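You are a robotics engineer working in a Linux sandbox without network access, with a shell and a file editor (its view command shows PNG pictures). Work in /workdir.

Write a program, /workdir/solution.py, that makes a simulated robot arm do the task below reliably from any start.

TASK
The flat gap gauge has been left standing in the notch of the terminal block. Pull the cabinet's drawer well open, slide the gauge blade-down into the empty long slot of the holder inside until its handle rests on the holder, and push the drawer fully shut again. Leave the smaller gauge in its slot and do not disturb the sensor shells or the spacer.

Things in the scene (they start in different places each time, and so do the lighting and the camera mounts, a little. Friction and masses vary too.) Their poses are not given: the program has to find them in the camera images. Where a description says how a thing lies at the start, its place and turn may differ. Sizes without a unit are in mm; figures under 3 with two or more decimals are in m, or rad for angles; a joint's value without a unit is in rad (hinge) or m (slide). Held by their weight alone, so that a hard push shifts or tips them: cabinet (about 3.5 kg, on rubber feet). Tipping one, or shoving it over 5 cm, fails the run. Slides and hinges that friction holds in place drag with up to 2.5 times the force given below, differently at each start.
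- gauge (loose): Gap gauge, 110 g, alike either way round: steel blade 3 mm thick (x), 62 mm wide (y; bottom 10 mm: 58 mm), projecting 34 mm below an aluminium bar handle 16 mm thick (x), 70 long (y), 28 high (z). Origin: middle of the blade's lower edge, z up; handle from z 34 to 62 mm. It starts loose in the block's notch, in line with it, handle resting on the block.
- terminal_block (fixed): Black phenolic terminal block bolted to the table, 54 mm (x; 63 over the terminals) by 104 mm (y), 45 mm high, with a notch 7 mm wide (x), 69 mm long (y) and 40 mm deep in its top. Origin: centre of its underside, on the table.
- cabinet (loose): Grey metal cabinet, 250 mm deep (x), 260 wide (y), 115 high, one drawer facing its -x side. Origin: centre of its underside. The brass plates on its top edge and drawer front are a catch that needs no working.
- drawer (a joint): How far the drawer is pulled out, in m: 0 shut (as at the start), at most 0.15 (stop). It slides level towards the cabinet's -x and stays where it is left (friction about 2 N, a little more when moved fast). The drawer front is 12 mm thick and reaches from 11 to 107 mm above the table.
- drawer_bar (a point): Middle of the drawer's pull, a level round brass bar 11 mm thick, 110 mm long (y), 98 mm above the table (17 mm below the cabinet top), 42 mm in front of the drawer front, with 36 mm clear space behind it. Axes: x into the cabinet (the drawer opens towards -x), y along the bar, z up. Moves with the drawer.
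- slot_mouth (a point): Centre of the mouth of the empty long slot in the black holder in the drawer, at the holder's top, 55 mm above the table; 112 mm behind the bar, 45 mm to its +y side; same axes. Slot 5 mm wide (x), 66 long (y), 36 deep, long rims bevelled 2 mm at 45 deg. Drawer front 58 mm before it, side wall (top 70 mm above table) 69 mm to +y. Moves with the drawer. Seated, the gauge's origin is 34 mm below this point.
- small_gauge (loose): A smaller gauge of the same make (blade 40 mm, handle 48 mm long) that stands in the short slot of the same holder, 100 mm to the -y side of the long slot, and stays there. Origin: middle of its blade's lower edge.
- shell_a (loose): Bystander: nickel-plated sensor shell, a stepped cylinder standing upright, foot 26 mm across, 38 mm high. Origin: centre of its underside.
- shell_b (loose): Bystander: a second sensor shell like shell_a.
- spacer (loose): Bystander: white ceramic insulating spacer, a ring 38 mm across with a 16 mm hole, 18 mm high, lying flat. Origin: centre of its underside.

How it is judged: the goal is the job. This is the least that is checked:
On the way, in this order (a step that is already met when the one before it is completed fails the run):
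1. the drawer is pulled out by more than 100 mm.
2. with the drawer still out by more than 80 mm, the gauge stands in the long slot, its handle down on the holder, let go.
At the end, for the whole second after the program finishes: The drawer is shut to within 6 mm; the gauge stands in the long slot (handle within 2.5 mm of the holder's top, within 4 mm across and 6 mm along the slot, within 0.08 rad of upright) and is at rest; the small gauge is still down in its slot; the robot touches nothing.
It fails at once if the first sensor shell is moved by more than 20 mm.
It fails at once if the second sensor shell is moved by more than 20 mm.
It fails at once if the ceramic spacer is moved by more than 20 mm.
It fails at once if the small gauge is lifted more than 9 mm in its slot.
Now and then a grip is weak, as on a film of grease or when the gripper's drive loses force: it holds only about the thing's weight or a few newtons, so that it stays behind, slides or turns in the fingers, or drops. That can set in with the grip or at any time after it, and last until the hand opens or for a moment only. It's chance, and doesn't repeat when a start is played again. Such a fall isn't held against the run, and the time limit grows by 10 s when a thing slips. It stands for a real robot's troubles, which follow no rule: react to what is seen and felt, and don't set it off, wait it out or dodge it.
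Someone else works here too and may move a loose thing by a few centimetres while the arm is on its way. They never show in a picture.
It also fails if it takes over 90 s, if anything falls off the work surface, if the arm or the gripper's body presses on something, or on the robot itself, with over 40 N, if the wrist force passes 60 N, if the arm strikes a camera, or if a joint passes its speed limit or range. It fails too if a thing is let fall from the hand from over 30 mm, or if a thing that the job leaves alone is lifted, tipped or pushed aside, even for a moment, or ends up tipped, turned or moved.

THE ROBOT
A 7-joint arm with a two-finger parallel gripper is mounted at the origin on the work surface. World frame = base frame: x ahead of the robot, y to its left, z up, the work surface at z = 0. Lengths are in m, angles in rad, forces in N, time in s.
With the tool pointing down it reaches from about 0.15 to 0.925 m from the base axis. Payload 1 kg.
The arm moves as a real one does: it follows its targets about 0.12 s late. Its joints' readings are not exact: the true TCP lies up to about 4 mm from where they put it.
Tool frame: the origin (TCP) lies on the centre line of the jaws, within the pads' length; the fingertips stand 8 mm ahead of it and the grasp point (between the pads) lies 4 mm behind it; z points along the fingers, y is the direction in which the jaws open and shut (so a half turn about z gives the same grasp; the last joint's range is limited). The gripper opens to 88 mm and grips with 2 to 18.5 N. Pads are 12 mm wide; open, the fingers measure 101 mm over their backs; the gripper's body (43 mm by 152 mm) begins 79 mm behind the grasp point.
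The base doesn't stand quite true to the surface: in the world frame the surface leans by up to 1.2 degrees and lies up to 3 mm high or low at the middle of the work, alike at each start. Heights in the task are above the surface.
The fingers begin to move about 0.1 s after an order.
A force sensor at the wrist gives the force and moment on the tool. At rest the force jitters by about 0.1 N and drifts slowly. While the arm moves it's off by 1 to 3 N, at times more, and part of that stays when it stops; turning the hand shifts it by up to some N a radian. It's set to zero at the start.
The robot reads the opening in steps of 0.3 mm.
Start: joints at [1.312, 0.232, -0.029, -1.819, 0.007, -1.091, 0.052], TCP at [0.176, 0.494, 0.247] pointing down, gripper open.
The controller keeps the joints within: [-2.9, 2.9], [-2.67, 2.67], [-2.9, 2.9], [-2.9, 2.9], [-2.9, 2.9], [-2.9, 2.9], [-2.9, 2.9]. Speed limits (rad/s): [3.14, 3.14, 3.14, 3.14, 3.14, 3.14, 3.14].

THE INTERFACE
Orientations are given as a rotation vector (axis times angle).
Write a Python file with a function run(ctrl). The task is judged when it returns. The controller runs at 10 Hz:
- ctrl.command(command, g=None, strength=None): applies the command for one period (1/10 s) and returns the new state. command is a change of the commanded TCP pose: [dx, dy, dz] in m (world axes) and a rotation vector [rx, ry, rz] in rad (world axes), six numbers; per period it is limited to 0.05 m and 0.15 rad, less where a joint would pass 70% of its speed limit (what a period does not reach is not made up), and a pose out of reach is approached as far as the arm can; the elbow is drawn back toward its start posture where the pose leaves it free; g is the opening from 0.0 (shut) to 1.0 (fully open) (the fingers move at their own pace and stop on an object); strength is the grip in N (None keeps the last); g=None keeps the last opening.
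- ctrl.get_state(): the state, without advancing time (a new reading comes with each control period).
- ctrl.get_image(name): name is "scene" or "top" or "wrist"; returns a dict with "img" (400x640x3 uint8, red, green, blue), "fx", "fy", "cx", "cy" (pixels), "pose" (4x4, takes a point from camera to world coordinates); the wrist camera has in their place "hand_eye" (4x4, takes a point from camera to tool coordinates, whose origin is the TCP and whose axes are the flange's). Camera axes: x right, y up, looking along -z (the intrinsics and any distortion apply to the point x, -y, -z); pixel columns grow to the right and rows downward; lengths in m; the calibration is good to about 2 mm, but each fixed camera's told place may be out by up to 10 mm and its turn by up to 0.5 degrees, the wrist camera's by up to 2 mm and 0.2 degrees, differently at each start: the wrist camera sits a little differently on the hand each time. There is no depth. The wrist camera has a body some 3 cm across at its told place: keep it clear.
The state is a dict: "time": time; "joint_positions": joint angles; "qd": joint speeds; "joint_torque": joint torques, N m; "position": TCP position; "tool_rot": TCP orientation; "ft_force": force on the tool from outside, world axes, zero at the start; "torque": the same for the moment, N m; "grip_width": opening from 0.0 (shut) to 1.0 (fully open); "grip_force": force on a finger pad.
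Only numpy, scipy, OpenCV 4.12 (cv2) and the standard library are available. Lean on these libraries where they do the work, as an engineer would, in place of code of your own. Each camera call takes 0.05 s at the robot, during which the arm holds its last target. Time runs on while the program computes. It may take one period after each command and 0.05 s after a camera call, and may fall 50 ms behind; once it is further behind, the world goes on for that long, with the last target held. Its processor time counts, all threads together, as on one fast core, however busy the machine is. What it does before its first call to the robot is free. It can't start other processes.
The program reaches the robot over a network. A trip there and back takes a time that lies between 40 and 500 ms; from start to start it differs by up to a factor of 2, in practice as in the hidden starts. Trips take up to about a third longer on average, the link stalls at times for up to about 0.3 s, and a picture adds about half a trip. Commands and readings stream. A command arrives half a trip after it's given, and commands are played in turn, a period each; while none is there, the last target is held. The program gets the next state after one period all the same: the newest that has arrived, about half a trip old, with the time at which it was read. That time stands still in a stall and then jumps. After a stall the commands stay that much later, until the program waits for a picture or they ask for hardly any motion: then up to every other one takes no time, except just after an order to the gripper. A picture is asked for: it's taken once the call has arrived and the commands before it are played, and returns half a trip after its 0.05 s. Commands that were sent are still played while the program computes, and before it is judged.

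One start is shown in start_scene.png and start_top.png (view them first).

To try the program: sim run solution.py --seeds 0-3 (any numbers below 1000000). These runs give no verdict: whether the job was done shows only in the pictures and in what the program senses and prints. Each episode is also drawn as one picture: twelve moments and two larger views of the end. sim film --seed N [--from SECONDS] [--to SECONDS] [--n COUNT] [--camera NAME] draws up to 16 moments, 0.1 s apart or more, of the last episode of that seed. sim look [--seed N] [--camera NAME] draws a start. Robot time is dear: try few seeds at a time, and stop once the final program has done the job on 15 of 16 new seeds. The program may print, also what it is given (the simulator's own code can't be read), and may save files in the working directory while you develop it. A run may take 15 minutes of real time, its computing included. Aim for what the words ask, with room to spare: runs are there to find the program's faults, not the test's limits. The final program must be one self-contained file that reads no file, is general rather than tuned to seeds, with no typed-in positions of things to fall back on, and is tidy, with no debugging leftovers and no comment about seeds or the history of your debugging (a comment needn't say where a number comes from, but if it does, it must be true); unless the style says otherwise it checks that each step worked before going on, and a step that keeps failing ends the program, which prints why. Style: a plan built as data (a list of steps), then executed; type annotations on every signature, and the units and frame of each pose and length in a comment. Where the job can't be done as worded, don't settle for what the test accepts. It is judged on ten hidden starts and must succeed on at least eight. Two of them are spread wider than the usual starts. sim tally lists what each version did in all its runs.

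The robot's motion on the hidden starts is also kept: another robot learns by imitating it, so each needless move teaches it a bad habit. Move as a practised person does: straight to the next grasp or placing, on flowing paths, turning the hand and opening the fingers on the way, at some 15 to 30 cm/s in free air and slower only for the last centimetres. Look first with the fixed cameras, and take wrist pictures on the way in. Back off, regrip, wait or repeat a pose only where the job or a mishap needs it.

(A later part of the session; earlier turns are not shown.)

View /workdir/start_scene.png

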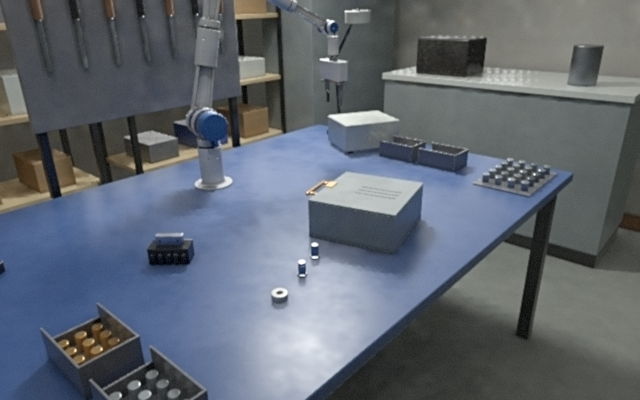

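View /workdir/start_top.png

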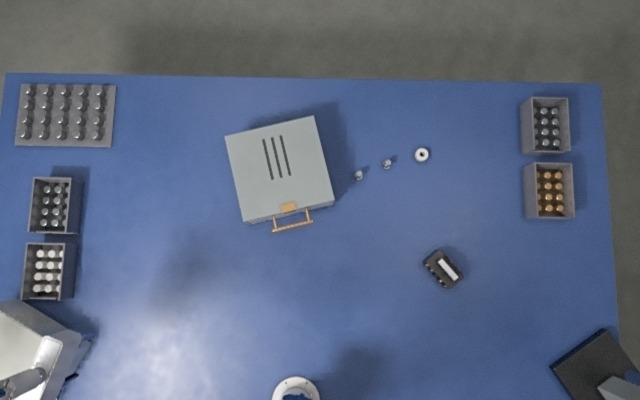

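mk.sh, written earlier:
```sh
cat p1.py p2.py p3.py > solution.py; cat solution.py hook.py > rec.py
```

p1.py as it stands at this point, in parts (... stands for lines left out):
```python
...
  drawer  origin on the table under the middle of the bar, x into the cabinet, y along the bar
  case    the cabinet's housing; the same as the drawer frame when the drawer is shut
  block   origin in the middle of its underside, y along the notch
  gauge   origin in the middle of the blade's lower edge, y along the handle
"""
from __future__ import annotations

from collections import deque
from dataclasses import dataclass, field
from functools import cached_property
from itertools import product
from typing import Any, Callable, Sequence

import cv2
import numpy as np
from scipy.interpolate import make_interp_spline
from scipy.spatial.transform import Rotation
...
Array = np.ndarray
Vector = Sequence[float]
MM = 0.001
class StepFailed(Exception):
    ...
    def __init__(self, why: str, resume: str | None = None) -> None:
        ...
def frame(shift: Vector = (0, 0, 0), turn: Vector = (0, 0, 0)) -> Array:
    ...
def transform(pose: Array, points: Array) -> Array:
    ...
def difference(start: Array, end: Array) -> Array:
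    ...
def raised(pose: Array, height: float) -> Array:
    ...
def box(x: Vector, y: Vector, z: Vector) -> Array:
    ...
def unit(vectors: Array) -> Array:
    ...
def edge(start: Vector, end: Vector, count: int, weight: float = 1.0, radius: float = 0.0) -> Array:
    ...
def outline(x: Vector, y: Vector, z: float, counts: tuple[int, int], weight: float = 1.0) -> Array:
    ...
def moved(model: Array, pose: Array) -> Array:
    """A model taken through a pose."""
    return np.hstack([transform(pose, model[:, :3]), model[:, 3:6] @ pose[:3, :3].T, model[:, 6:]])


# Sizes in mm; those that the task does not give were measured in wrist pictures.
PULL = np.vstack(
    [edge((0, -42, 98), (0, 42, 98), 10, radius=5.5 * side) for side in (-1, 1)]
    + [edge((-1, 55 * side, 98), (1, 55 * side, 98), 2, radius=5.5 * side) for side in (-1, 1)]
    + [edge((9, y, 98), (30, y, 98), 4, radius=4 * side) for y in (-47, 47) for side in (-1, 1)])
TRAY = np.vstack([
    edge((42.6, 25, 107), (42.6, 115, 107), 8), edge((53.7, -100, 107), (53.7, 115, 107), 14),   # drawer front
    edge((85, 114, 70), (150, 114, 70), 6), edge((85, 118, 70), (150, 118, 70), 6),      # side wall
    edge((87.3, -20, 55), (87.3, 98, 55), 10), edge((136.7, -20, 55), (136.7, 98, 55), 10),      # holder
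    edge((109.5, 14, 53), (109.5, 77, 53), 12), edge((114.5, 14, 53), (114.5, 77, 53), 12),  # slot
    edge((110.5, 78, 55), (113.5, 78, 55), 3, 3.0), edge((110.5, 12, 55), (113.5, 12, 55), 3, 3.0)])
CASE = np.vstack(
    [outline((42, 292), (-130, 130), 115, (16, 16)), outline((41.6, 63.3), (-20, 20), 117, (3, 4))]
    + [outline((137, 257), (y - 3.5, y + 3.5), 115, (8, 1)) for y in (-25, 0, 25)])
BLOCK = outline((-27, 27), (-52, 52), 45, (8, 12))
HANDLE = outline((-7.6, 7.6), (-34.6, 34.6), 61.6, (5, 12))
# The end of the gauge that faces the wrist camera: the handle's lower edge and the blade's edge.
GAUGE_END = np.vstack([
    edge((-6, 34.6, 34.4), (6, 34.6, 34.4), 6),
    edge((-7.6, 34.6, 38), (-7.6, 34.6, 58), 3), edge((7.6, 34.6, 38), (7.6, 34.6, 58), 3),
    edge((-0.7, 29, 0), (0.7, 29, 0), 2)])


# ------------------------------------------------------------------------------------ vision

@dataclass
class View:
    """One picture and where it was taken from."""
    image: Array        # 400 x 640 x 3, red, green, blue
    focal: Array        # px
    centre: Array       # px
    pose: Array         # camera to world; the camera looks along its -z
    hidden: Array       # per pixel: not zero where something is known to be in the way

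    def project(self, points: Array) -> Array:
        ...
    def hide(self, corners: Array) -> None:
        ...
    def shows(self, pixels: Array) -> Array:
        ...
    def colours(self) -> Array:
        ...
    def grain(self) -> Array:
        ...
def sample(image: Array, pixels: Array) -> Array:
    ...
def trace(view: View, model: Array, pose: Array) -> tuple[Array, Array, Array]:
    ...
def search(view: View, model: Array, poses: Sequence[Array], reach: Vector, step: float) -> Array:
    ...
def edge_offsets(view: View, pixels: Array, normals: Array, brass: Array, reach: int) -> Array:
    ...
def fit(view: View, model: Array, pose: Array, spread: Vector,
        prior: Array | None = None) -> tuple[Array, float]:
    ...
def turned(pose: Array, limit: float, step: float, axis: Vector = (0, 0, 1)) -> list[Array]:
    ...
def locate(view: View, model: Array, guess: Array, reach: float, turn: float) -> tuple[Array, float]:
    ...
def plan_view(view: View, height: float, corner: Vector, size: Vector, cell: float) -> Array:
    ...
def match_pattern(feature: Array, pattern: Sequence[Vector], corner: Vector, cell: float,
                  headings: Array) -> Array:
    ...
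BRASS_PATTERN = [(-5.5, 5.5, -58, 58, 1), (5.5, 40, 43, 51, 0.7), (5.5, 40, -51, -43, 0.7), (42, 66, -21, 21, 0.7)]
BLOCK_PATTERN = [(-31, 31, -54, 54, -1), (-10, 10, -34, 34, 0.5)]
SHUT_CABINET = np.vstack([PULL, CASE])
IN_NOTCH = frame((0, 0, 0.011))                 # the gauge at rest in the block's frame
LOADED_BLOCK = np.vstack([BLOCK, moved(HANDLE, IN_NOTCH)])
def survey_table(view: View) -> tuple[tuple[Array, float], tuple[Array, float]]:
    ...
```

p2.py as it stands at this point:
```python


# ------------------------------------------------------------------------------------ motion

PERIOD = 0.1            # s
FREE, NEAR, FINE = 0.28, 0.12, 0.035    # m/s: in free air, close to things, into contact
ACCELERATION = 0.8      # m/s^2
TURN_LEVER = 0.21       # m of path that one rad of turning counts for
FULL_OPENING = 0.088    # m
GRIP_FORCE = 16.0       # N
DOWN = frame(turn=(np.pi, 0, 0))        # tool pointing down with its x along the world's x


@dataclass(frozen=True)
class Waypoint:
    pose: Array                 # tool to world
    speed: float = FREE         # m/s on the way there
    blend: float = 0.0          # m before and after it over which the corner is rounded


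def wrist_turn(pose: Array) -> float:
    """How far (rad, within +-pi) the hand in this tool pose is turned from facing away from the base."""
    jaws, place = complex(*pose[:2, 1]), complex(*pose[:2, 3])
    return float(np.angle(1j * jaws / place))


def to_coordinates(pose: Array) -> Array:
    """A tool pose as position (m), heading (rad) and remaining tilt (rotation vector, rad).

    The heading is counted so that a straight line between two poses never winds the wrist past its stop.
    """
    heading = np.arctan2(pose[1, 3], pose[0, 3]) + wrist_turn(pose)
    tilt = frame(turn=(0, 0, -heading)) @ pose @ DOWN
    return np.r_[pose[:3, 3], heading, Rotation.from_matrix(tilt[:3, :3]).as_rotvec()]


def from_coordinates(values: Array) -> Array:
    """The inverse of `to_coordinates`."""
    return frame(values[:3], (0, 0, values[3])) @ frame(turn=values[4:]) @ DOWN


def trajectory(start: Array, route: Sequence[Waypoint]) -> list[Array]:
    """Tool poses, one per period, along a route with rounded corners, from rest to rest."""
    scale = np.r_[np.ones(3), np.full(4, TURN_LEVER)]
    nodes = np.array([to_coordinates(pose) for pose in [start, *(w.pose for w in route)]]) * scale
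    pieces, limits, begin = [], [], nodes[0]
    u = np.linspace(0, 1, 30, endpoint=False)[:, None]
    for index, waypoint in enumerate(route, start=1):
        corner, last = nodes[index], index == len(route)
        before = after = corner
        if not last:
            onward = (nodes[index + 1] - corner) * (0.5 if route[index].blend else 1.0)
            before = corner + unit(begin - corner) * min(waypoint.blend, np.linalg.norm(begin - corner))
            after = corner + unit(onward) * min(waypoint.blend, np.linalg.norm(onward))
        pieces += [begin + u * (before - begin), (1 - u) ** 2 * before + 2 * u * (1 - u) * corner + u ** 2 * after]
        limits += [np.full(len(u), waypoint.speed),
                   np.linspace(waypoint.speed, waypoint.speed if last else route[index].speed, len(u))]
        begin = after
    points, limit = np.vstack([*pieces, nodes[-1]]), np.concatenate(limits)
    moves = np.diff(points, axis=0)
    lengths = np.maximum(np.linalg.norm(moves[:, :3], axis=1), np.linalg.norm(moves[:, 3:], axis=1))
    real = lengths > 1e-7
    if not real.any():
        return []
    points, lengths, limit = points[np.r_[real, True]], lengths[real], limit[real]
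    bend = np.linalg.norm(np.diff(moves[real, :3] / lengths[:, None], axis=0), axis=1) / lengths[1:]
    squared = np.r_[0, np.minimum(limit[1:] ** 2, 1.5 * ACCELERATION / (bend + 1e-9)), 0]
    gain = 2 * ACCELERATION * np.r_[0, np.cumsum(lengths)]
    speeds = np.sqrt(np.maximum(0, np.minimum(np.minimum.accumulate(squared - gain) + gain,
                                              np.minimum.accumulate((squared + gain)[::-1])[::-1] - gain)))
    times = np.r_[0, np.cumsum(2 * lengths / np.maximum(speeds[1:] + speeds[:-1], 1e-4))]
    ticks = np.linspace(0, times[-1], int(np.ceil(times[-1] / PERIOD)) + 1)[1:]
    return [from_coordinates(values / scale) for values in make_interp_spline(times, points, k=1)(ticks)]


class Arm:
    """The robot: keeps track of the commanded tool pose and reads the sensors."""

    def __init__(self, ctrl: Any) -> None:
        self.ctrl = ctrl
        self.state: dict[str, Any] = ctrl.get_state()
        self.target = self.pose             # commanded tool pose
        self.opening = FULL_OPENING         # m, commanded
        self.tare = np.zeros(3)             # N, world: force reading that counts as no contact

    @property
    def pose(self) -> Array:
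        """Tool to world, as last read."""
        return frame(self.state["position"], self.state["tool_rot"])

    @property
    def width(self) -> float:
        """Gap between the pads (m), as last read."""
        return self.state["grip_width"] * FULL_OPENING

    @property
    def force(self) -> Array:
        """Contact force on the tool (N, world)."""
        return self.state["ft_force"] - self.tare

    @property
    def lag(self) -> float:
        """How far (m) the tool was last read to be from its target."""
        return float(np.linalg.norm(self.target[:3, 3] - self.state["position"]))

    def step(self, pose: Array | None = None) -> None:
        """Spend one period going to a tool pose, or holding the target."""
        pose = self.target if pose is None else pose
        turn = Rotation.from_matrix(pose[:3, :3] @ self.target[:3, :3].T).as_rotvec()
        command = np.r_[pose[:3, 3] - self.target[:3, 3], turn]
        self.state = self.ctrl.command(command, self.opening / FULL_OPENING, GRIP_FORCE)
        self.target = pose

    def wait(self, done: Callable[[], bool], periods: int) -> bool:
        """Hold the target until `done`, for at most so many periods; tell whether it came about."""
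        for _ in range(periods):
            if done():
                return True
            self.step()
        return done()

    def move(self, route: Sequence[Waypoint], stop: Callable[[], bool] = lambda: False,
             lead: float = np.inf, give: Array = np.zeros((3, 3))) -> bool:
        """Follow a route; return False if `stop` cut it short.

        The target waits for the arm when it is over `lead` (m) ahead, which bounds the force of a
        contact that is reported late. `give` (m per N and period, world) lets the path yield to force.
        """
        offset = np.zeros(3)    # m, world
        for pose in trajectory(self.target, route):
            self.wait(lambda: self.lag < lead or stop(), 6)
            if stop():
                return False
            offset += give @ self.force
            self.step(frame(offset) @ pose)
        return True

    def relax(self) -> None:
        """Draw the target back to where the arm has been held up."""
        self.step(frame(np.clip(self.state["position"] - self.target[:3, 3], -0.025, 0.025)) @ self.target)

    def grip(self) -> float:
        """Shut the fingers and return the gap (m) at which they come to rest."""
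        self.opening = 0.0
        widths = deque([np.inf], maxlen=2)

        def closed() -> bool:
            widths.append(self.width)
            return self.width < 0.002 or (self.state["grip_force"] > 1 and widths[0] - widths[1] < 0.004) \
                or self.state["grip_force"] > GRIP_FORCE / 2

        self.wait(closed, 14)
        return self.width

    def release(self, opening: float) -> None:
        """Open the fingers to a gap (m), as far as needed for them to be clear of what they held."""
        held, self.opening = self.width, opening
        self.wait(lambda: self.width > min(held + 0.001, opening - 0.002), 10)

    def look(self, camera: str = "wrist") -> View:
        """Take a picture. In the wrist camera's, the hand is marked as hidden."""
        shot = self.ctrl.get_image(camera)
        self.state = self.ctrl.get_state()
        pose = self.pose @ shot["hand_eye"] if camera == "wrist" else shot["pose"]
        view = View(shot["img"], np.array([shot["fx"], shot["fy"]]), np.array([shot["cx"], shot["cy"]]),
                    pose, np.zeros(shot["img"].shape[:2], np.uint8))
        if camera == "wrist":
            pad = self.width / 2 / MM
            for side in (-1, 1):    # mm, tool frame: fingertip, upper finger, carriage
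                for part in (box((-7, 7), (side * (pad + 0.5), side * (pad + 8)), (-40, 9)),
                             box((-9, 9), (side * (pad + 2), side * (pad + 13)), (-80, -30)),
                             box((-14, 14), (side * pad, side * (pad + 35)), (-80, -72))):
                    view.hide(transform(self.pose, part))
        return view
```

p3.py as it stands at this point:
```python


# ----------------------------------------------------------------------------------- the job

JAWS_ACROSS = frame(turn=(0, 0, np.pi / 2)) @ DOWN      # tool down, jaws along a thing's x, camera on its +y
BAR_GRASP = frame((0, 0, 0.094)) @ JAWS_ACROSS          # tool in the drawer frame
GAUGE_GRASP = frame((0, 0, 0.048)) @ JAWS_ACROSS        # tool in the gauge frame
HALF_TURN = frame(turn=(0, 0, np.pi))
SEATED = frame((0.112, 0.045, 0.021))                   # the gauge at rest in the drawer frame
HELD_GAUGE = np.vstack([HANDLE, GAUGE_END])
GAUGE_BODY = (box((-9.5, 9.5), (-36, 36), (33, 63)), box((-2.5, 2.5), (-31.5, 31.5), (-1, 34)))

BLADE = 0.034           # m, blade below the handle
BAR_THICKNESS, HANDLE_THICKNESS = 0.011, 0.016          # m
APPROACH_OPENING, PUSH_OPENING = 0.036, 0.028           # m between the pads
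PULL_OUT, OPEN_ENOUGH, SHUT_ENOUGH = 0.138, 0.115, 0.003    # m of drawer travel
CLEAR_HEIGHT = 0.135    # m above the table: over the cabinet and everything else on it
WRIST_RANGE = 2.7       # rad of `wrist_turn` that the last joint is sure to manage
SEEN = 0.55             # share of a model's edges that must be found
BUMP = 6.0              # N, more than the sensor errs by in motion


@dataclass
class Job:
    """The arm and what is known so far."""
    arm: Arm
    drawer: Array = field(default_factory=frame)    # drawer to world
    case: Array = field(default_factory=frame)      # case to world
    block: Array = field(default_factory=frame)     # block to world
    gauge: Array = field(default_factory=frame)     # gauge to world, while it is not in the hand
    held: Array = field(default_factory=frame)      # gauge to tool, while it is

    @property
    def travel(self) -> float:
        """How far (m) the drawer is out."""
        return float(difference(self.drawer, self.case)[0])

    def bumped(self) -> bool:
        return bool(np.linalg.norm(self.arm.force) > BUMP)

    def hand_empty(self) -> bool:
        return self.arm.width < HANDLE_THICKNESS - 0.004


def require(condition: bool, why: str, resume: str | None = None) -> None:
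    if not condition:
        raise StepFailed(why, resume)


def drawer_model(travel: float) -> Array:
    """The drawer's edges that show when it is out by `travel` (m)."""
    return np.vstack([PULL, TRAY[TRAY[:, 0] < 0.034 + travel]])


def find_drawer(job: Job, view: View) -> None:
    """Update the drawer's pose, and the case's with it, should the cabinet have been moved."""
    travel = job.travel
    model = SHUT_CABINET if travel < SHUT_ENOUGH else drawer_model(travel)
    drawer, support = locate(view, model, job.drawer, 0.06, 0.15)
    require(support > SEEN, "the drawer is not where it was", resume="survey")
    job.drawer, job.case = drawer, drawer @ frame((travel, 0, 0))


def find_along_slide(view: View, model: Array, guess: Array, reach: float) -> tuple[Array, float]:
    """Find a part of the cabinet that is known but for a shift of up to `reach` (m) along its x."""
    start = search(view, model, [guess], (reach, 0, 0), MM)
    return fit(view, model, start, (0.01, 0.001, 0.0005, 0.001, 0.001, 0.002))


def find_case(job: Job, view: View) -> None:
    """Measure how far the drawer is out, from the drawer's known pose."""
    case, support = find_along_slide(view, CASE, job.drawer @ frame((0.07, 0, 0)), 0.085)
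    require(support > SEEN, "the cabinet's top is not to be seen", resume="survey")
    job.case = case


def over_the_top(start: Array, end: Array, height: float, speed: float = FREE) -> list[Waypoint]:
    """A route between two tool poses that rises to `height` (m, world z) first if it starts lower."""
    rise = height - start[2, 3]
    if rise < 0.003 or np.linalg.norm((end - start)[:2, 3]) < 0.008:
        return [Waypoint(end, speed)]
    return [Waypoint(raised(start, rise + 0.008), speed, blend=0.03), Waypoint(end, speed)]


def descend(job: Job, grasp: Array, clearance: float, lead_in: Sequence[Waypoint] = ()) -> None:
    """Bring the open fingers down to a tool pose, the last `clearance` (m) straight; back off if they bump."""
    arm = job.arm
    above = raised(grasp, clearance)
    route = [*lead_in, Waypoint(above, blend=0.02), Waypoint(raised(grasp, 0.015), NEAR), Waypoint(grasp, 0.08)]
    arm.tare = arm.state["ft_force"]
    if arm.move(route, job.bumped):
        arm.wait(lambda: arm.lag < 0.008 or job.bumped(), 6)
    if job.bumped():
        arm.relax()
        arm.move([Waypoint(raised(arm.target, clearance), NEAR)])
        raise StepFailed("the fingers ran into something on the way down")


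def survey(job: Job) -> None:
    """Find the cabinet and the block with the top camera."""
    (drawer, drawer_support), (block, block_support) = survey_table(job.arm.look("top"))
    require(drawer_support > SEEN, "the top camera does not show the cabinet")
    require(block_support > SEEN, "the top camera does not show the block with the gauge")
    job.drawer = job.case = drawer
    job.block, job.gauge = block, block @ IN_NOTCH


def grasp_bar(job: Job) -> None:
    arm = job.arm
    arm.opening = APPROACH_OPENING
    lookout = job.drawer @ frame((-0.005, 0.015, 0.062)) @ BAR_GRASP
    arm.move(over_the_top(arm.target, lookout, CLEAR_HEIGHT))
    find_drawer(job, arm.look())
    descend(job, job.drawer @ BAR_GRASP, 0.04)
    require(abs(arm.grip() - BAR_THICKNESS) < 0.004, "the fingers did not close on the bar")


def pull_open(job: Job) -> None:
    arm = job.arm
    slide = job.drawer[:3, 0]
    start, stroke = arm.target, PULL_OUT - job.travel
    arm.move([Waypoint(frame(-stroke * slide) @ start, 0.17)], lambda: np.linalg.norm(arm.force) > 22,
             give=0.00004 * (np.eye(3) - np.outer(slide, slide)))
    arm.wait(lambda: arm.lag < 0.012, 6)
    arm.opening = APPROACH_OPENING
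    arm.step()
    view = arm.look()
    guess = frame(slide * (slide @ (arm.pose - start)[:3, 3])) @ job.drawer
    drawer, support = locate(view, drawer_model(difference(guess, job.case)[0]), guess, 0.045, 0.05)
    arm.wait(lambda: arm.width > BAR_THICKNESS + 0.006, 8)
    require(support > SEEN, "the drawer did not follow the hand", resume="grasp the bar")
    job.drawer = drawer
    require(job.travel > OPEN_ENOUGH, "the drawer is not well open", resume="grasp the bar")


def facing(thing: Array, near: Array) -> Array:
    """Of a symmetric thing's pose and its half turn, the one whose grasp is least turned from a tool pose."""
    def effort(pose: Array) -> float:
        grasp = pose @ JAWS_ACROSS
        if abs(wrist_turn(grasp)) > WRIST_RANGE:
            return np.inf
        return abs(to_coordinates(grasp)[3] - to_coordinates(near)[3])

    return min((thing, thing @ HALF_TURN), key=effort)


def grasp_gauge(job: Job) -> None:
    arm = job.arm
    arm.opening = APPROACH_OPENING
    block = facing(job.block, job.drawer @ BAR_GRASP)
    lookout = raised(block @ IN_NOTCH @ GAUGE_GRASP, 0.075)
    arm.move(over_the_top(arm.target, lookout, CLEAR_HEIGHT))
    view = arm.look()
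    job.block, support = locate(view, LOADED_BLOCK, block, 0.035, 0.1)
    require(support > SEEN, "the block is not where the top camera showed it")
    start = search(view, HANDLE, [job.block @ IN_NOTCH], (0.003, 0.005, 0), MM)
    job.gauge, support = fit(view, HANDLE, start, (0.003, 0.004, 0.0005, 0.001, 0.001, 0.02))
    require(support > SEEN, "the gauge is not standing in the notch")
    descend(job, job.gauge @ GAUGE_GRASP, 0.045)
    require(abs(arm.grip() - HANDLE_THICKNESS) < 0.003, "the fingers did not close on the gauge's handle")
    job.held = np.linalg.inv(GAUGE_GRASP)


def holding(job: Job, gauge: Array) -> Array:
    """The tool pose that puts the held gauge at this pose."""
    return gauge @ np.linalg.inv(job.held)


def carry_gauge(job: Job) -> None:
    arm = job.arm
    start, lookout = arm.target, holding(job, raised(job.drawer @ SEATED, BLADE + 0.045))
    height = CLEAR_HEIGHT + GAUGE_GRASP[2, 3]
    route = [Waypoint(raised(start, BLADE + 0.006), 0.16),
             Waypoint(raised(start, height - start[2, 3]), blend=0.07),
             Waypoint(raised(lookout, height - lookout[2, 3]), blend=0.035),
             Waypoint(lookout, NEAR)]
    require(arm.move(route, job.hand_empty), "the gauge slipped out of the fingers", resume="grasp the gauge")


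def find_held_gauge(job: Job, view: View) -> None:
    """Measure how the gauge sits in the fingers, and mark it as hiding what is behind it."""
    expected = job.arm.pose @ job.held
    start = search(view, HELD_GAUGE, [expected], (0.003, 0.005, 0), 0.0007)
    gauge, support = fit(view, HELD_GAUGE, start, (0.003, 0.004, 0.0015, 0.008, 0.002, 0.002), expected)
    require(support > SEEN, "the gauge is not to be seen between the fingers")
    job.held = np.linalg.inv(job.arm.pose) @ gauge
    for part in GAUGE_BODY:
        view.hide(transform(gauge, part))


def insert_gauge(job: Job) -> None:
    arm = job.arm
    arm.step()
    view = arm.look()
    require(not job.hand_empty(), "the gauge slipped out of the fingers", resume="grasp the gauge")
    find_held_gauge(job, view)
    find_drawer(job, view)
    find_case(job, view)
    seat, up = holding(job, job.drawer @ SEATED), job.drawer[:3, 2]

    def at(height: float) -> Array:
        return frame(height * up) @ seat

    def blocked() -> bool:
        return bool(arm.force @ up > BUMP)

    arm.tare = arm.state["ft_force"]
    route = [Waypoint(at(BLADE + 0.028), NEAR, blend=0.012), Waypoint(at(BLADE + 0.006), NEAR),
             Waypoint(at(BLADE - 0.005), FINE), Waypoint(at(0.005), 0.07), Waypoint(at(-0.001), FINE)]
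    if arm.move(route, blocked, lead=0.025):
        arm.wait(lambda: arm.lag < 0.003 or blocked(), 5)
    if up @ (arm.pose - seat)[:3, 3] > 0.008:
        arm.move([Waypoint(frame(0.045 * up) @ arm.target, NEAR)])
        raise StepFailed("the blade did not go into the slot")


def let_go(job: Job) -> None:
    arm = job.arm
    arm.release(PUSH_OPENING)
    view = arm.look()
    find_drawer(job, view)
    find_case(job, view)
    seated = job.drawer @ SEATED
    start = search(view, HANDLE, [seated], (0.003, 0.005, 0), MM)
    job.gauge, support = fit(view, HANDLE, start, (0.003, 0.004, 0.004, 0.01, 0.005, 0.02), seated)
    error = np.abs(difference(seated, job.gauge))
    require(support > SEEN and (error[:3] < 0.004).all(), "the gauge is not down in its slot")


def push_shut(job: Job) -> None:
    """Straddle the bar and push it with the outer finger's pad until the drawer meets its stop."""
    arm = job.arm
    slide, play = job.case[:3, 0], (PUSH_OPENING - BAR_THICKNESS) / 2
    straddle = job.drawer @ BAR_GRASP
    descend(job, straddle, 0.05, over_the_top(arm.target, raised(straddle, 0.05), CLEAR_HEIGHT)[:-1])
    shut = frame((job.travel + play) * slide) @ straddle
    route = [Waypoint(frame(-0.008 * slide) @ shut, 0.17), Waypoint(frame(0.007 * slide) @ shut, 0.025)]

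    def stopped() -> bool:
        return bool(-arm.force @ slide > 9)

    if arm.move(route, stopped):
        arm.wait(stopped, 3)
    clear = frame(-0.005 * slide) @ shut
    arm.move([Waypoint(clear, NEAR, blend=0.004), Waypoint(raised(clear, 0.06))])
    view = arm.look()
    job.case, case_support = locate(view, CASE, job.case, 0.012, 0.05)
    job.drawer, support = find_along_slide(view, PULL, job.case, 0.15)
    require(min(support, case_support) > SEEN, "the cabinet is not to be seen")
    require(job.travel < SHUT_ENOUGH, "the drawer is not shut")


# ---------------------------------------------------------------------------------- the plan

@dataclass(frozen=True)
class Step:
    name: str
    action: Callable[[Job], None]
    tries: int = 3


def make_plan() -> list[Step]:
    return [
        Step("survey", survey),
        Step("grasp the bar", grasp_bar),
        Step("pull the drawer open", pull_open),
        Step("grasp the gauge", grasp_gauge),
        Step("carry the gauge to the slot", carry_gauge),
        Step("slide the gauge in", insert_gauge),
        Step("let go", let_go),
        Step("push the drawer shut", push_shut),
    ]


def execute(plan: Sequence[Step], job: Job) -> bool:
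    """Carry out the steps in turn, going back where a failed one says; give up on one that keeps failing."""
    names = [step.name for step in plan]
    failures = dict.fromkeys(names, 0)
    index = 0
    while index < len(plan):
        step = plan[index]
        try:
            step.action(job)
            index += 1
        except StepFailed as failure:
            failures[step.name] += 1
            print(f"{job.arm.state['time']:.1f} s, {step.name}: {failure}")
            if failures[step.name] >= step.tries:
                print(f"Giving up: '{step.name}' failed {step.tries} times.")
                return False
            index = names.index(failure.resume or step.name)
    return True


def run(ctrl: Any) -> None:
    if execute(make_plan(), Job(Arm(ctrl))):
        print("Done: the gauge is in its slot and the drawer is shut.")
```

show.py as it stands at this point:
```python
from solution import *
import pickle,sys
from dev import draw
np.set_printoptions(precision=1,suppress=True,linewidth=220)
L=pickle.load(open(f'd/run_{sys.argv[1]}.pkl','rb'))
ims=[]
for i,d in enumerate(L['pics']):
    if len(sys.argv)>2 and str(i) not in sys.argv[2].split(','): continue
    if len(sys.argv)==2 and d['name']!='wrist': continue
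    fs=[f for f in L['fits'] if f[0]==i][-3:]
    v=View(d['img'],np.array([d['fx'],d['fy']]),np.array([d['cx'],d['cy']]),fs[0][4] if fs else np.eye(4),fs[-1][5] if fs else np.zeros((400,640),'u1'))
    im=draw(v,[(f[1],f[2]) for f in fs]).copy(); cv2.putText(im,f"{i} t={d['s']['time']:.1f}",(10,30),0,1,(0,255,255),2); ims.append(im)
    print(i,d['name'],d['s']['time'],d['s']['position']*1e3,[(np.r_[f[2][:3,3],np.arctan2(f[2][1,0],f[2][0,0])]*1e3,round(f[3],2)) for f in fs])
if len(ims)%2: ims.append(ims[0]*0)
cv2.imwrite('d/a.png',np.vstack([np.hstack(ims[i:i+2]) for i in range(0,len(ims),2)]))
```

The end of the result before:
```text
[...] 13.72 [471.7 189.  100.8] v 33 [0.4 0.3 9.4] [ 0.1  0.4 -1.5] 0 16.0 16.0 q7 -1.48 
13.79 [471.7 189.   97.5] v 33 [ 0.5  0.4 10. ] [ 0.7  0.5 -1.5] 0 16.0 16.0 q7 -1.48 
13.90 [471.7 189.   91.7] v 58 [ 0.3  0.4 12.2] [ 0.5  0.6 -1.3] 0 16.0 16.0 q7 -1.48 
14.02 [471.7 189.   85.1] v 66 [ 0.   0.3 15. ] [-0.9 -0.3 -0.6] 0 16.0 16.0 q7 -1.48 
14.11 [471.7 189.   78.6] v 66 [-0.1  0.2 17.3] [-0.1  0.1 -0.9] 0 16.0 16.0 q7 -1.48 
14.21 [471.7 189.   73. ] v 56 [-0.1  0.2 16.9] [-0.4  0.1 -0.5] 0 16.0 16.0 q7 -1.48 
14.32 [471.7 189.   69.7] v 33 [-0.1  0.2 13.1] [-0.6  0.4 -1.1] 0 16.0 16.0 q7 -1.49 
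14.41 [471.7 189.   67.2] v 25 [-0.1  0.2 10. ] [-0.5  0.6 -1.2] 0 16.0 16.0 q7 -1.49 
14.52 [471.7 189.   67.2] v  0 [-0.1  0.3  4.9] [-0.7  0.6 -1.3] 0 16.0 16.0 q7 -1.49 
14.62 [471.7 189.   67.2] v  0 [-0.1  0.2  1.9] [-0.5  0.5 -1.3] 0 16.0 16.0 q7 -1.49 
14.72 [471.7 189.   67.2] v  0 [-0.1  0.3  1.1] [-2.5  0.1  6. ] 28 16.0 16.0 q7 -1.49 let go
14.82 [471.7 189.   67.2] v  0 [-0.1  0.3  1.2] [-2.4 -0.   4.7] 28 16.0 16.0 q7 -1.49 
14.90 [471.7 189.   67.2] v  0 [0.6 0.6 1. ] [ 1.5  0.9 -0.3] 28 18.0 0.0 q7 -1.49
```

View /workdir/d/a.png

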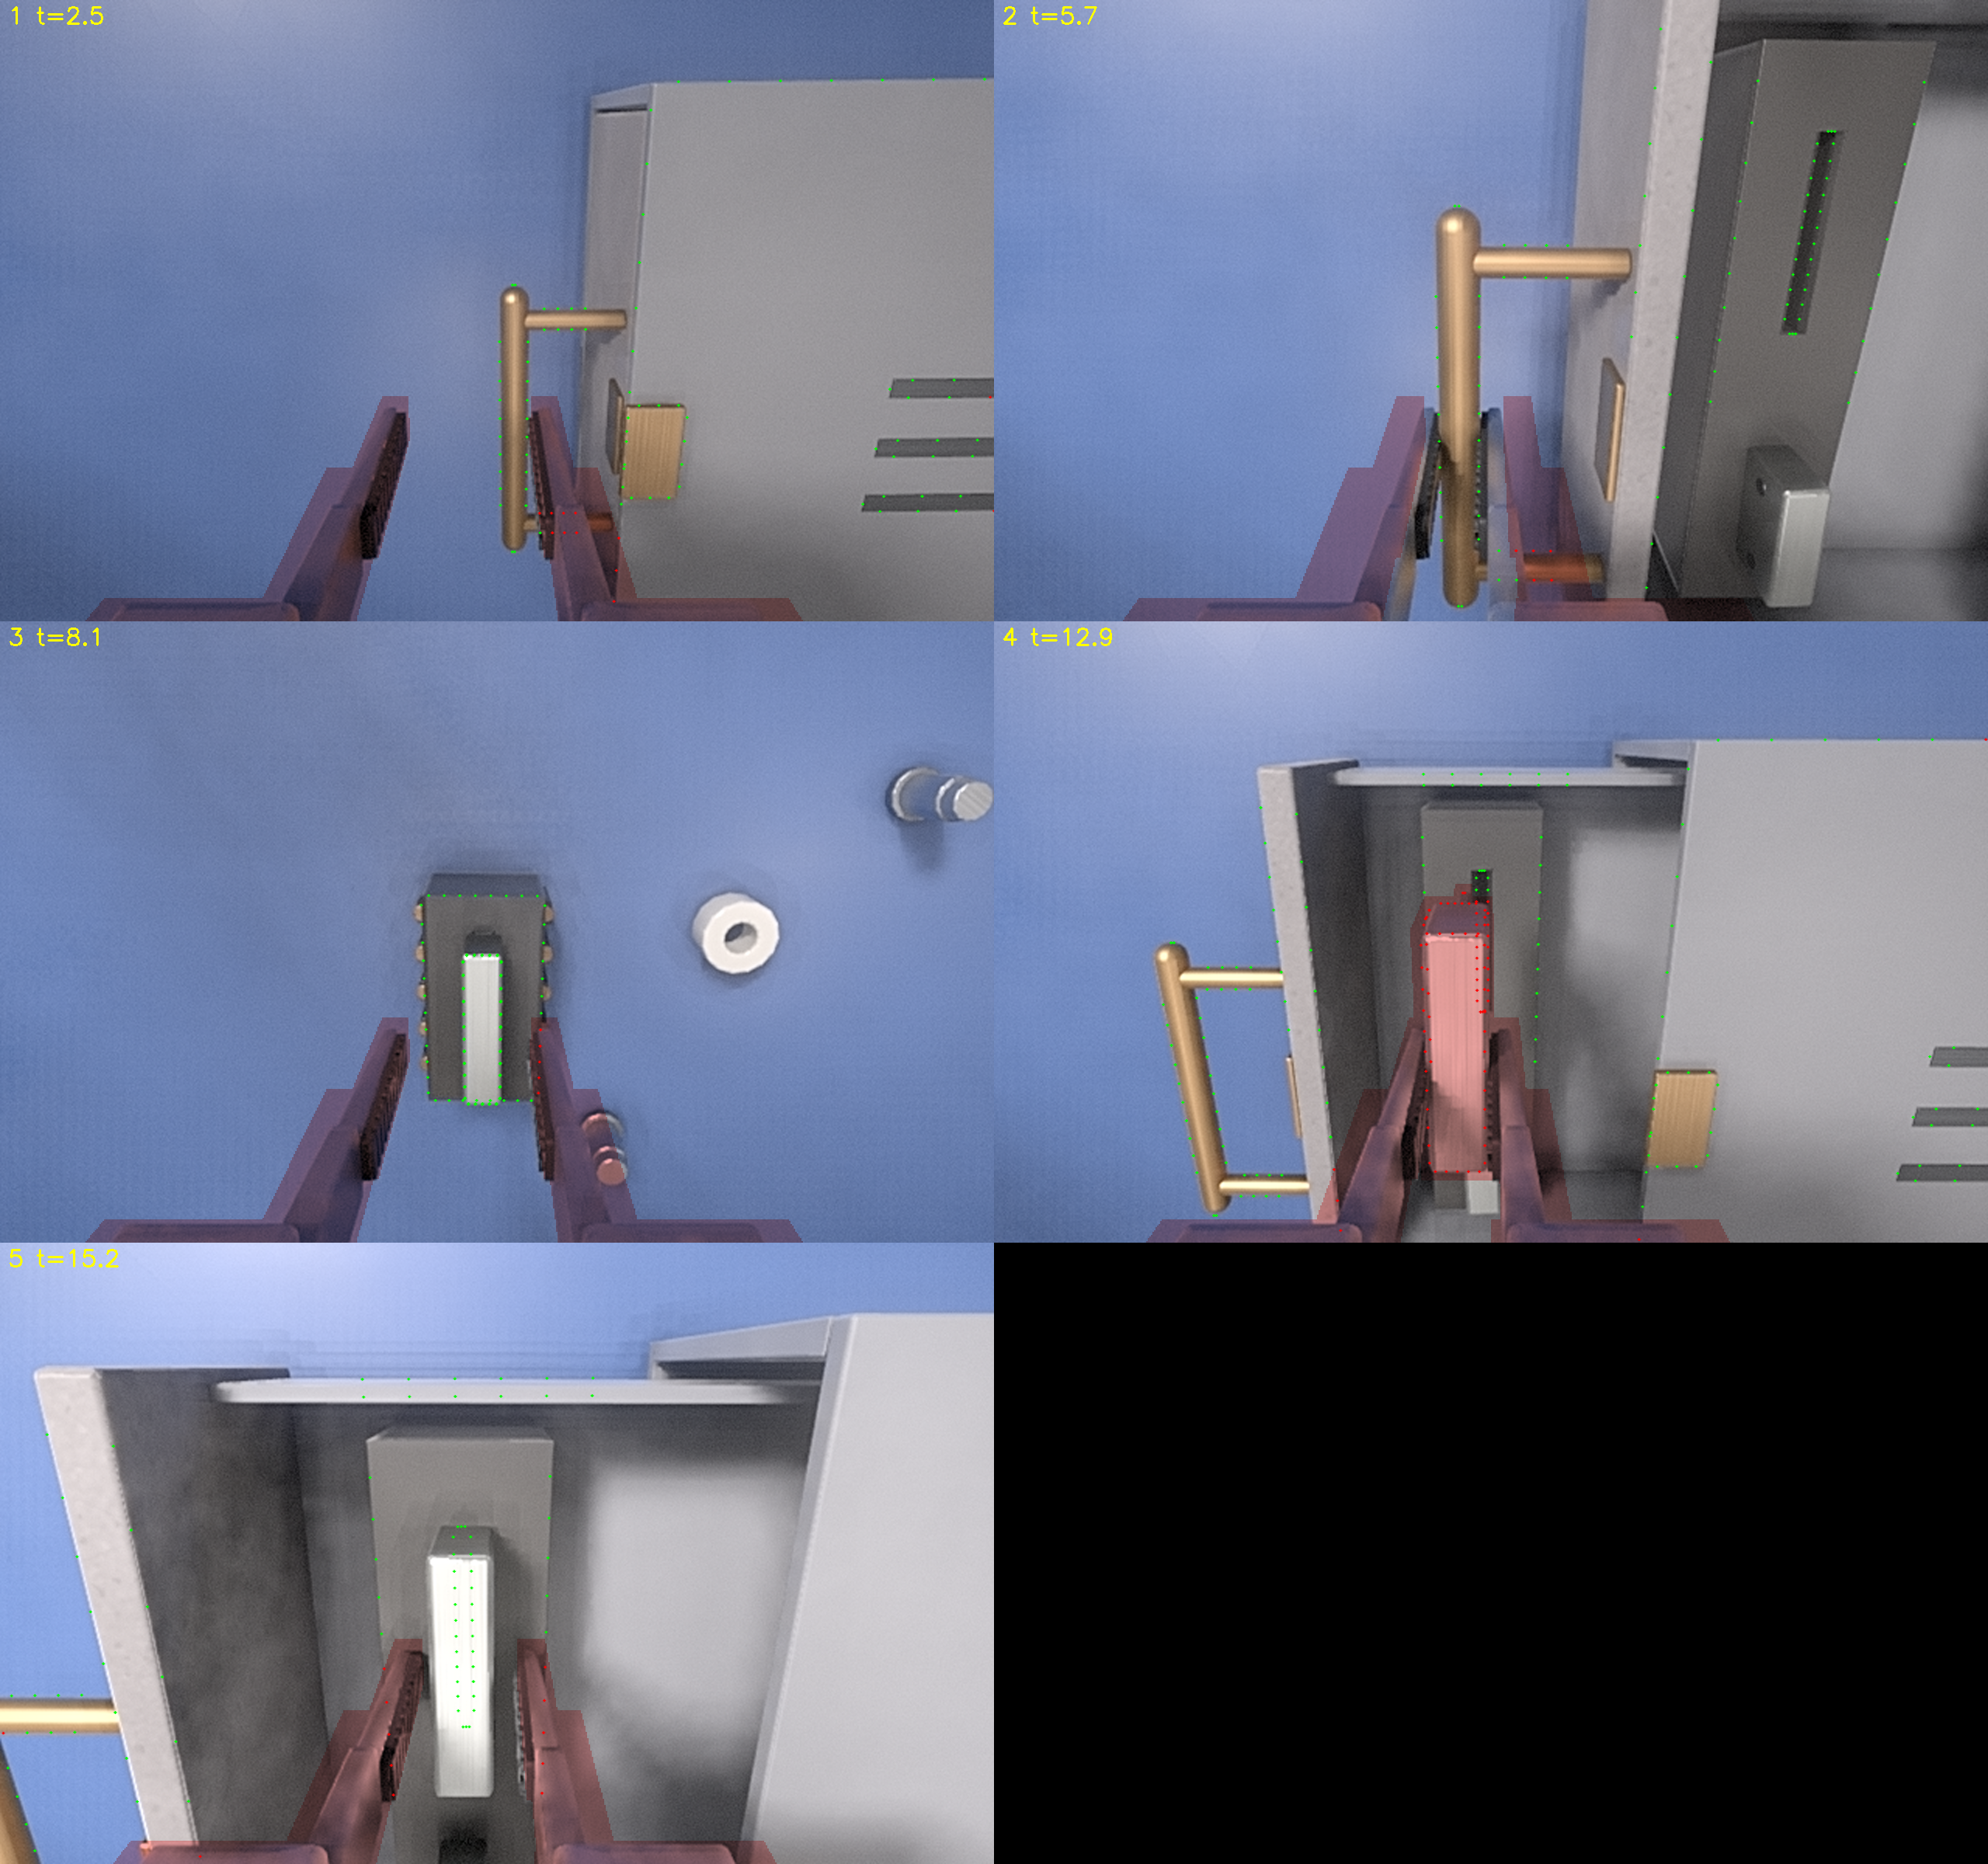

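```bash
cd /workdir; cat > ed.py <<'E'
def sub(f,a,b):
    s=open(f).read(); assert s.count(a)==1,(f,a,s.count(a)); open(f,'w').write(s.replace(a,b))
def between(f,a,b,new):
    s=open(f).read(); i=s.index(a); j=s.index(b,i); open(f,'w').write(s[:i]+new+s[j:])
E
python3 - <<'E'
from ed import *
between('p1.py','TRAY = np','CASE = np','''TRAY = np.vstack([
    edge((42.6, 25, 107), (42.6, 115, 107), 8), edge((53.7, -100, 107), (53.7, 115, 107), 14),  # front
    edge((85, 114, 70), (150, 114, 70), 6), edge((85, 118, 70), (150, 118, 70), 6),             # side wall
    edge((87.3, -20, 55), (87.3, 98, 55), 10), edge((136.7, -20, 55), (136.7, 98, 55), 10)])    # holder
SLOT = np.vstack([edge((x, 14, 53), (x, 77, 53), 12) for x in (109.5, 114.5)]
                 + [edge((110.5, y, 55), (113.5, y, 55), 3, 3.0) for y in (12, 78)])
''')
sub('p2.py',"u = np.linspace(0, 1, 30, endpoint=False)[:, None]","u = (1 - np.cos(np.linspace(0, np.pi, 60, endpoint=False)))[:, None] / 2    # densest at the ends")
between('p2.py','        widths = deque','        view = View(','''        self.wait(lambda: self.width < 0.002 or self.state["grip_force"] > 1, 14)
        return self.width

    def release(self, opening: float) -> None:
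        """Open the fingers to a gap (m); they are off what they held before the next move takes effect."""
        self.opening = opening
        self.step()
        self.step()

    def look(self, camera: str = "wrist") -> View:
        """Take a picture. In the wrist camera's, the hand is marked as hidden."""
        if camera == "wrist":
            self.step()
        before, asked = self.pose, self.state["time"]
        shot = self.ctrl.get_image(camera)
        self.state = self.ctrl.get_state()
        # The picture is older than the reading that comes with it, and the arm was still coming to rest.
        share = (PICTURE_AGE / max(self.state["time"] - asked, PICTURE_AGE)) ** 2
        tool = self.pose @ frame(*np.split(share * difference(self.pose, before), 2))
        pose = tool @ shot["hand_eye"] if camera == "wrist" else shot["pose"]
''')
sub('p2.py','np.zeros(shot["img"].shape[:2], np.uint8))','np.zeros(shot["img"].shape[:2], np.uint8), tool)')
sub('p2.py','view.hide(transform(self.pose, part))','view.hide(transform(tool, part))')
sub('p2.py','FULL_OPENING = 0.088','PICTURE_AGE = 0.1       # s\nFULL_OPENING = 0.088')
sub('p1.py',"known to be in the way\n","known to be in the way\n    tool: Array         # tool to world at that moment\n")
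sub('p1.py',"from collections import deque\n","")
between('p3.py','def drawer_model','def find_along_slide','''def find_drawer(job: Job, view: View, slot_empty: bool = True) -> None:
    """Update the drawer's pose, and the case's with it, should the cabinet have been moved."""
    travel = job.travel
    inside = np.vstack([TRAY, SLOT]) if slot_empty else TRAY
    model = SHUT_CABINET if travel < SHUT_ENOUGH else np.vstack([PULL, inside[inside[:, 0] < 0.034 + travel]])
    drawer, support = locate(view, model, job.drawer, 0.05, 0.1)
    if support < SURE:
        drawer, support = max((drawer, support), locate(view, model, job.drawer, 0.1, 0.4), key=lambda f: f[1])
    require(support > SEEN, "the drawer is not to be seen")
    job.drawer, job.case = drawer, drawer @ frame((travel, 0, 0))


''')
sub('p3.py','''not to be seen", resume="survey")''','not to be seen")')
sub('p3.py','''SEEN = 0.55             # share of a model's edges that must be found''','''SEEN, SURE = 0.55, 0.7  # share of a model's edges found: enough to go on, enough to look no further''')
between('p3.py','def descend','def survey','''def descend(job: Job, grasp: Array, clearance: float) -> None:
    """Bring the open fingers down to a tool pose, the last `clearance` (m) straight; back off if they bump."""
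    arm = job.arm
    arm.tare = arm.state["ft_force"]
    route = [Waypoint(raised(grasp, clearance), NEAR, blend=0.02), Waypoint(grasp, 0.1)]
    if not arm.move(route, job.bumped):
        arm.relax()
        arm.move([Waypoint(raised(arm.target, clearance), NEAR)])
        raise StepFailed("the fingers ran into something on the way down")


def close_on(job: Job, thickness: float, what: str) -> None:
    """Grip something of this thickness (m); open again if the fingers find anything else."""
    arm = job.arm
    opening = arm.opening
    arm.grip()
    if not arm.wait(lambda: abs(arm.width - thickness) < 0.003, 3):
        arm.release(opening)
        raise StepFailed(f"the fingers did not close on {what}")


''')
sub('p3.py','''require(abs(arm.grip() - BAR_THICKNESS) < 0.004, "the fingers did not close on the bar")''','close_on(job, BAR_THICKNESS, "the bar")')
sub('p3.py','''require(abs(arm.grip() - HANDLE_THICKNESS) < 0.003, "the fingers did not close on the gauge's handle")''','''close_on(job, HANDLE_THICKNESS, "the gauge's handle")''')
between('p3.py','def pull_open','def facing','''def pull_open(job: Job) -> None:
    arm = job.arm
    slide, start = job.drawer[:3, 0], arm.target

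    def stuck() -> bool:
        return bool(arm.force @ slide > 20)

    if not arm.move([Waypoint(frame((job.travel - PULL_OUT) * slide) @ start, 0.17)], stuck,
                    give=0.00004 * (np.eye(3) - np.outer(slide, slide))):
        arm.relax()
    arm.wait(lambda: arm.lag < 0.02, 6)
    slack = (arm.width - BAR_THICKNESS) / 2     # m by which the bar has pried the fingers apart
    arm.release(APPROACH_OPENING)
    job.drawer = frame((slide @ (arm.pose - start)[:3, 3] + slack) * slide) @ job.drawer
    require(slack > -0.002, "the bar slipped out of the fingers", resume="grasp the bar")
    require(job.travel > OPEN_ENOUGH, "the drawer is not well open", resume="grasp the bar")


''')
sub('p3.py',"expected = job.arm.pose @ job.held","expected = view.tool @ job.held")
sub('p3.py',"np.linalg.inv(job.arm.pose) @ gauge","np.linalg.inv(view.tool) @ gauge")
sub('p3.py',"    arm.step()\n    view = arm.look()\n    require(not job.hand","    view = arm.look()\n    require(not job.hand")
sub('p3.py',"NEAR, blend=0.012), Waypoint(at(BLADE + 0.006), NEAR),","0.1, blend=0.012), Waypoint(at(BLADE + 0.006), 0.1),")
sub('p3.py',"lead=0.025","lead=0.032")
sub('p3.py',"arm.lag < 0.003 or blocked(), 5","arm.lag < 0.006 or blocked(), 5")
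between('p3.py','def let_go','    seated = job','''def let_go(job: Job) -> None:
    """Leave the gauge, and check on it from above the bar."""
    arm = job.arm
    arm.release(PUSH_OPENING)
    arm.move(over_the_top(arm.target, raised(job.drawer @ BAR_GRASP, 0.05), CLEAR_HEIGHT))
    view = arm.look()
    find_drawer(job, view, slot_empty=False)
''')
sub('p3.py',"(0.003, 0.004, 0.004, 0.01, 0.005, 0.02), seated)","(0.0007, 0.003, 0.004, 0.005, 0.002, 0.02), seated)")
sub('p3.py',"descend(job, straddle, 0.05, over_the_top(arm.target, raised(straddle, 0.05), CLEAR_HEIGHT)[:-1])","descend(job, straddle, 0.035)")
sub('show.py',"np.zeros((400,640),'u1'))","np.zeros((400,640),'u1'),None)")
sub('dev.py',"np.zeros((400,640),'u1'))","np.zeros((400,640),'u1'),tool)")
E
sh mk.sh; sim run rec.py --seeds 4-7
```

```text
seed 4: ran (20.67 s, 0.08 s of it while the program computed)
  peaks (forces smoothed over 0.04 s; joint_speed as a share of its limit): {'wrist_N': 19.12, 'joint_speed': 0.23}
  printed:
        0.2 survey                       sup [0.96, 0.86] F [0. 0. 0.] [0. 0. 0.] travel 0.0 w 88.1 
        4.3 grasp the bar                sup [0.77] F [-0.6 -0.9 -0.8] [1.9 1.8 0.8] travel -0.0 w 10.3 
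        5.8 pull the drawer open         sup [] F [-1.3 -3.4 -2.1] [6.4 0.4 3.8] travel 136.2 w 10.3 
        9.8 grasp the gauge              sup [0.92, 0.94] F [-0.5 -3.2 -1.3] [4.1 1.  3.9] travel 136.2 w 16.0 
       12.3 carry the gauge to the slot  sup [] F [-1.  -1.3 -2.7] [1.8 0.7 1.8] travel 136.2 w 16.0 
       14.2 slide the gauge in           sup [0.76, 0.83, 0.74] F [-0.6 -0.6 -1.6] [0.4 0.7 0. ] travel 135.3 w 16.0 [ 0.4 -1.2  0.6 -2.1  0.  -0.1]
       15.9 let go                       sup [0.87, 1.0] F [-0.8 -1.3 -1.2] [1.2 0.9 0.9] travel 135.3 w 27.9 [ 0.3  0.3  1.5  0.7  0.  -6.7]
       19.3 push the drawer shut         sup [0.78, 0.78] F [-15.3  -1.1  -0.6] [ 0.6  3.3 11.6] travel -1.4 w 27.9 
    OK
    d/run_71130.pkl
seed 5: ran (20.42 s, 0.07 s of it while the program computed)
  peaks (forces smoothed over 0.04 s; joint_speed as a share of its limit): {'wrist_N': 17.07, 'joint_speed': 0.25}
  printed:
        0.1 survey                       sup [0.95, 0.91] F [0. 0. 0.] [0. 0. 0.] travel 0.0 w 88.1 
        4.3 grasp the bar                sup [0.81] F [-3.7 -1.9 -0.9] [0.6 1.5 6. ] travel 0.0 w 10.3 
        5.8 pull the drawer open         sup [] F [-3.9 -4.4 -3.8] [5.6 1.4 5.7] travel 136.9 w 10.3 
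        9.4 grasp the gauge              sup [0.64, 0.68] F [-1.4 -1.8 -1.3] [1.1 1.2 5.2] travel 136.9 w 16.0 
       12.0 carry the gauge to the slot  sup [] F [-1.5 -0.7 -1.6] [0.8 1.  4.9] travel 136.9 w 16.0 
       13.9 slide the gauge in           sup [0.89, 0.79, 0.73] F [-0.9 -0.5 -1.3] [1.1 0.7 0. ] travel 134.7 w 16.0 [ 1.8 -2.3  0.5  1.1  0.1  0. ]
       15.6 let go                       sup [0.87, 0.91] F [-1.3 -0.7 -1. ] [1.5 1.3 1.1] travel 134.7 w 27.9 [ 0.5  0.  -1.6  0.3  0.4 -1.3]
       19.1 push the drawer shut         sup [0.78, 0.72] F [-15.2  -0.7  -2.5] [0.6 3.  8.1] travel -1.0 w 27.9 
    OK
    d/run_79141.pkl
seed 6: ran (20.97 s, 0.09 s of it while the program computed)
  peaks (forces smoothed over 0.04 s; joint_speed as a share of its limit): {'wrist_N': 17.47, 'joint_speed': 0.26}
  printed:
        0.1 survey                       sup [0.98, 0.86] F [0. 0. 0.] [0. 0. 0.] travel 0.0 w 88.1 
        3.9 grasp the bar                sup [0.87] F [-3.2 -1.2 -0.9] [0.4 1.4 2.1] travel 0.0 w 10.3 
        5.2 pull the drawer open         sup [] F [-3.8 -2.7 -2.7] [5.5 2.2 5.3] travel 136.0 w 10.3 
        9.4 grasp the gauge              sup [0.77, 0.91] F [-1.2 -2.2 -1.2] [1.1 1.9 1.6] travel 136.0 w 16.0 
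       12.5 carry the gauge to the slot  sup [] F [-0.7 -2.7 -2.4] [2.  1.  0.4] travel 136.0 w 16.0 
       14.4 slide the gauge in           sup [0.72, 0.91, 0.83] F [-1.2 -0.8 -1.8] [0.1 0.6 0. ] travel 135.0 w 16.0 [ 1.1  0.8 -0.3  2.  -0.  -0.5]
       16.2 let go                       sup [0.89, 0.85] F [-0.7 -0.4 -0.9] [0.5 0.9 0.4] travel 135.0 w 27.9 [-0.5 -0.1 -0.2  0.1 -0.4 -8.1]
       19.6 push the drawer shut         sup [0.85, 0.84] F [-16.1  -0.7  -2.8] [0.4 2.6 8.5] travel -1.1 w 27.9 
    OK
    d/run_82480.pkl
seed 7: ran (21.4 s, 0.07 s of it while the program computed)
  peaks (forces smoothed over 0.04 s; joint_speed as a share of its limit): {'wrist_N': 17.8, 'joint_speed': 0.26}
  printed:
        0.1 survey                       sup [0.86, 0.96] F [0. 0. 0.] [0. 0. 0.] travel -0.0 w 88.1 
        3.5 grasp the bar                sup [0.82] F [-1.4 -1.7 -1.7] [1.5 0.6 0.6] travel -0.0 w 10.3 
        4.8 pull the drawer open         sup [] F [-0.1 -4.7 -0.9] [4.1 1.5 4.7] travel 137.7 w 10.6 
        9.4 grasp the gauge              sup [0.87, 1.0] F [-1.5 -1.1 -1. ] [1.1 1.3 3.1] travel 137.7 w 16.0 
       12.9 carry the gauge to the slot  sup [] F [-1.2 -1.7 -2.3] [1.  1.4 1.9] travel 137.7 w 16.0 
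       14.9 slide the gauge in           sup [0.82, 0.93, 0.8] F [-0.6 -0.5 -1.8] [0.3 0.6 0. ] travel 137.9 w 16.0 [ 0.9 -2.1 -0.5  4.3 -0.   0.1]
       16.5 let go                       sup [0.98, 1.0] F [-0.8 -0.6 -1.3] [1.2 0.7 0.8] travel 137.9 w 27.9 [ 0.5 -0.9 -0.8  0.1  0.4  7.6]
       20.1 push the drawer shut         sup [0.85, 0.97] F [-14.7  -1.8  -1. ] [ 0.4  2.6 10.2] travel -1.5 w 27.9 
    OK
    d/run_69854.pkl
seed 4 drawn, picture: /workdir/pics/film_10_4.png
seed 5 drawn, picture: /workdir/pics/film_10_5.png
seed 6 drawn, picture: /workdir/pics/film_10_6.png
seed 7 drawn, picture: /workdir/pics/film_10_7.png
4 run
```

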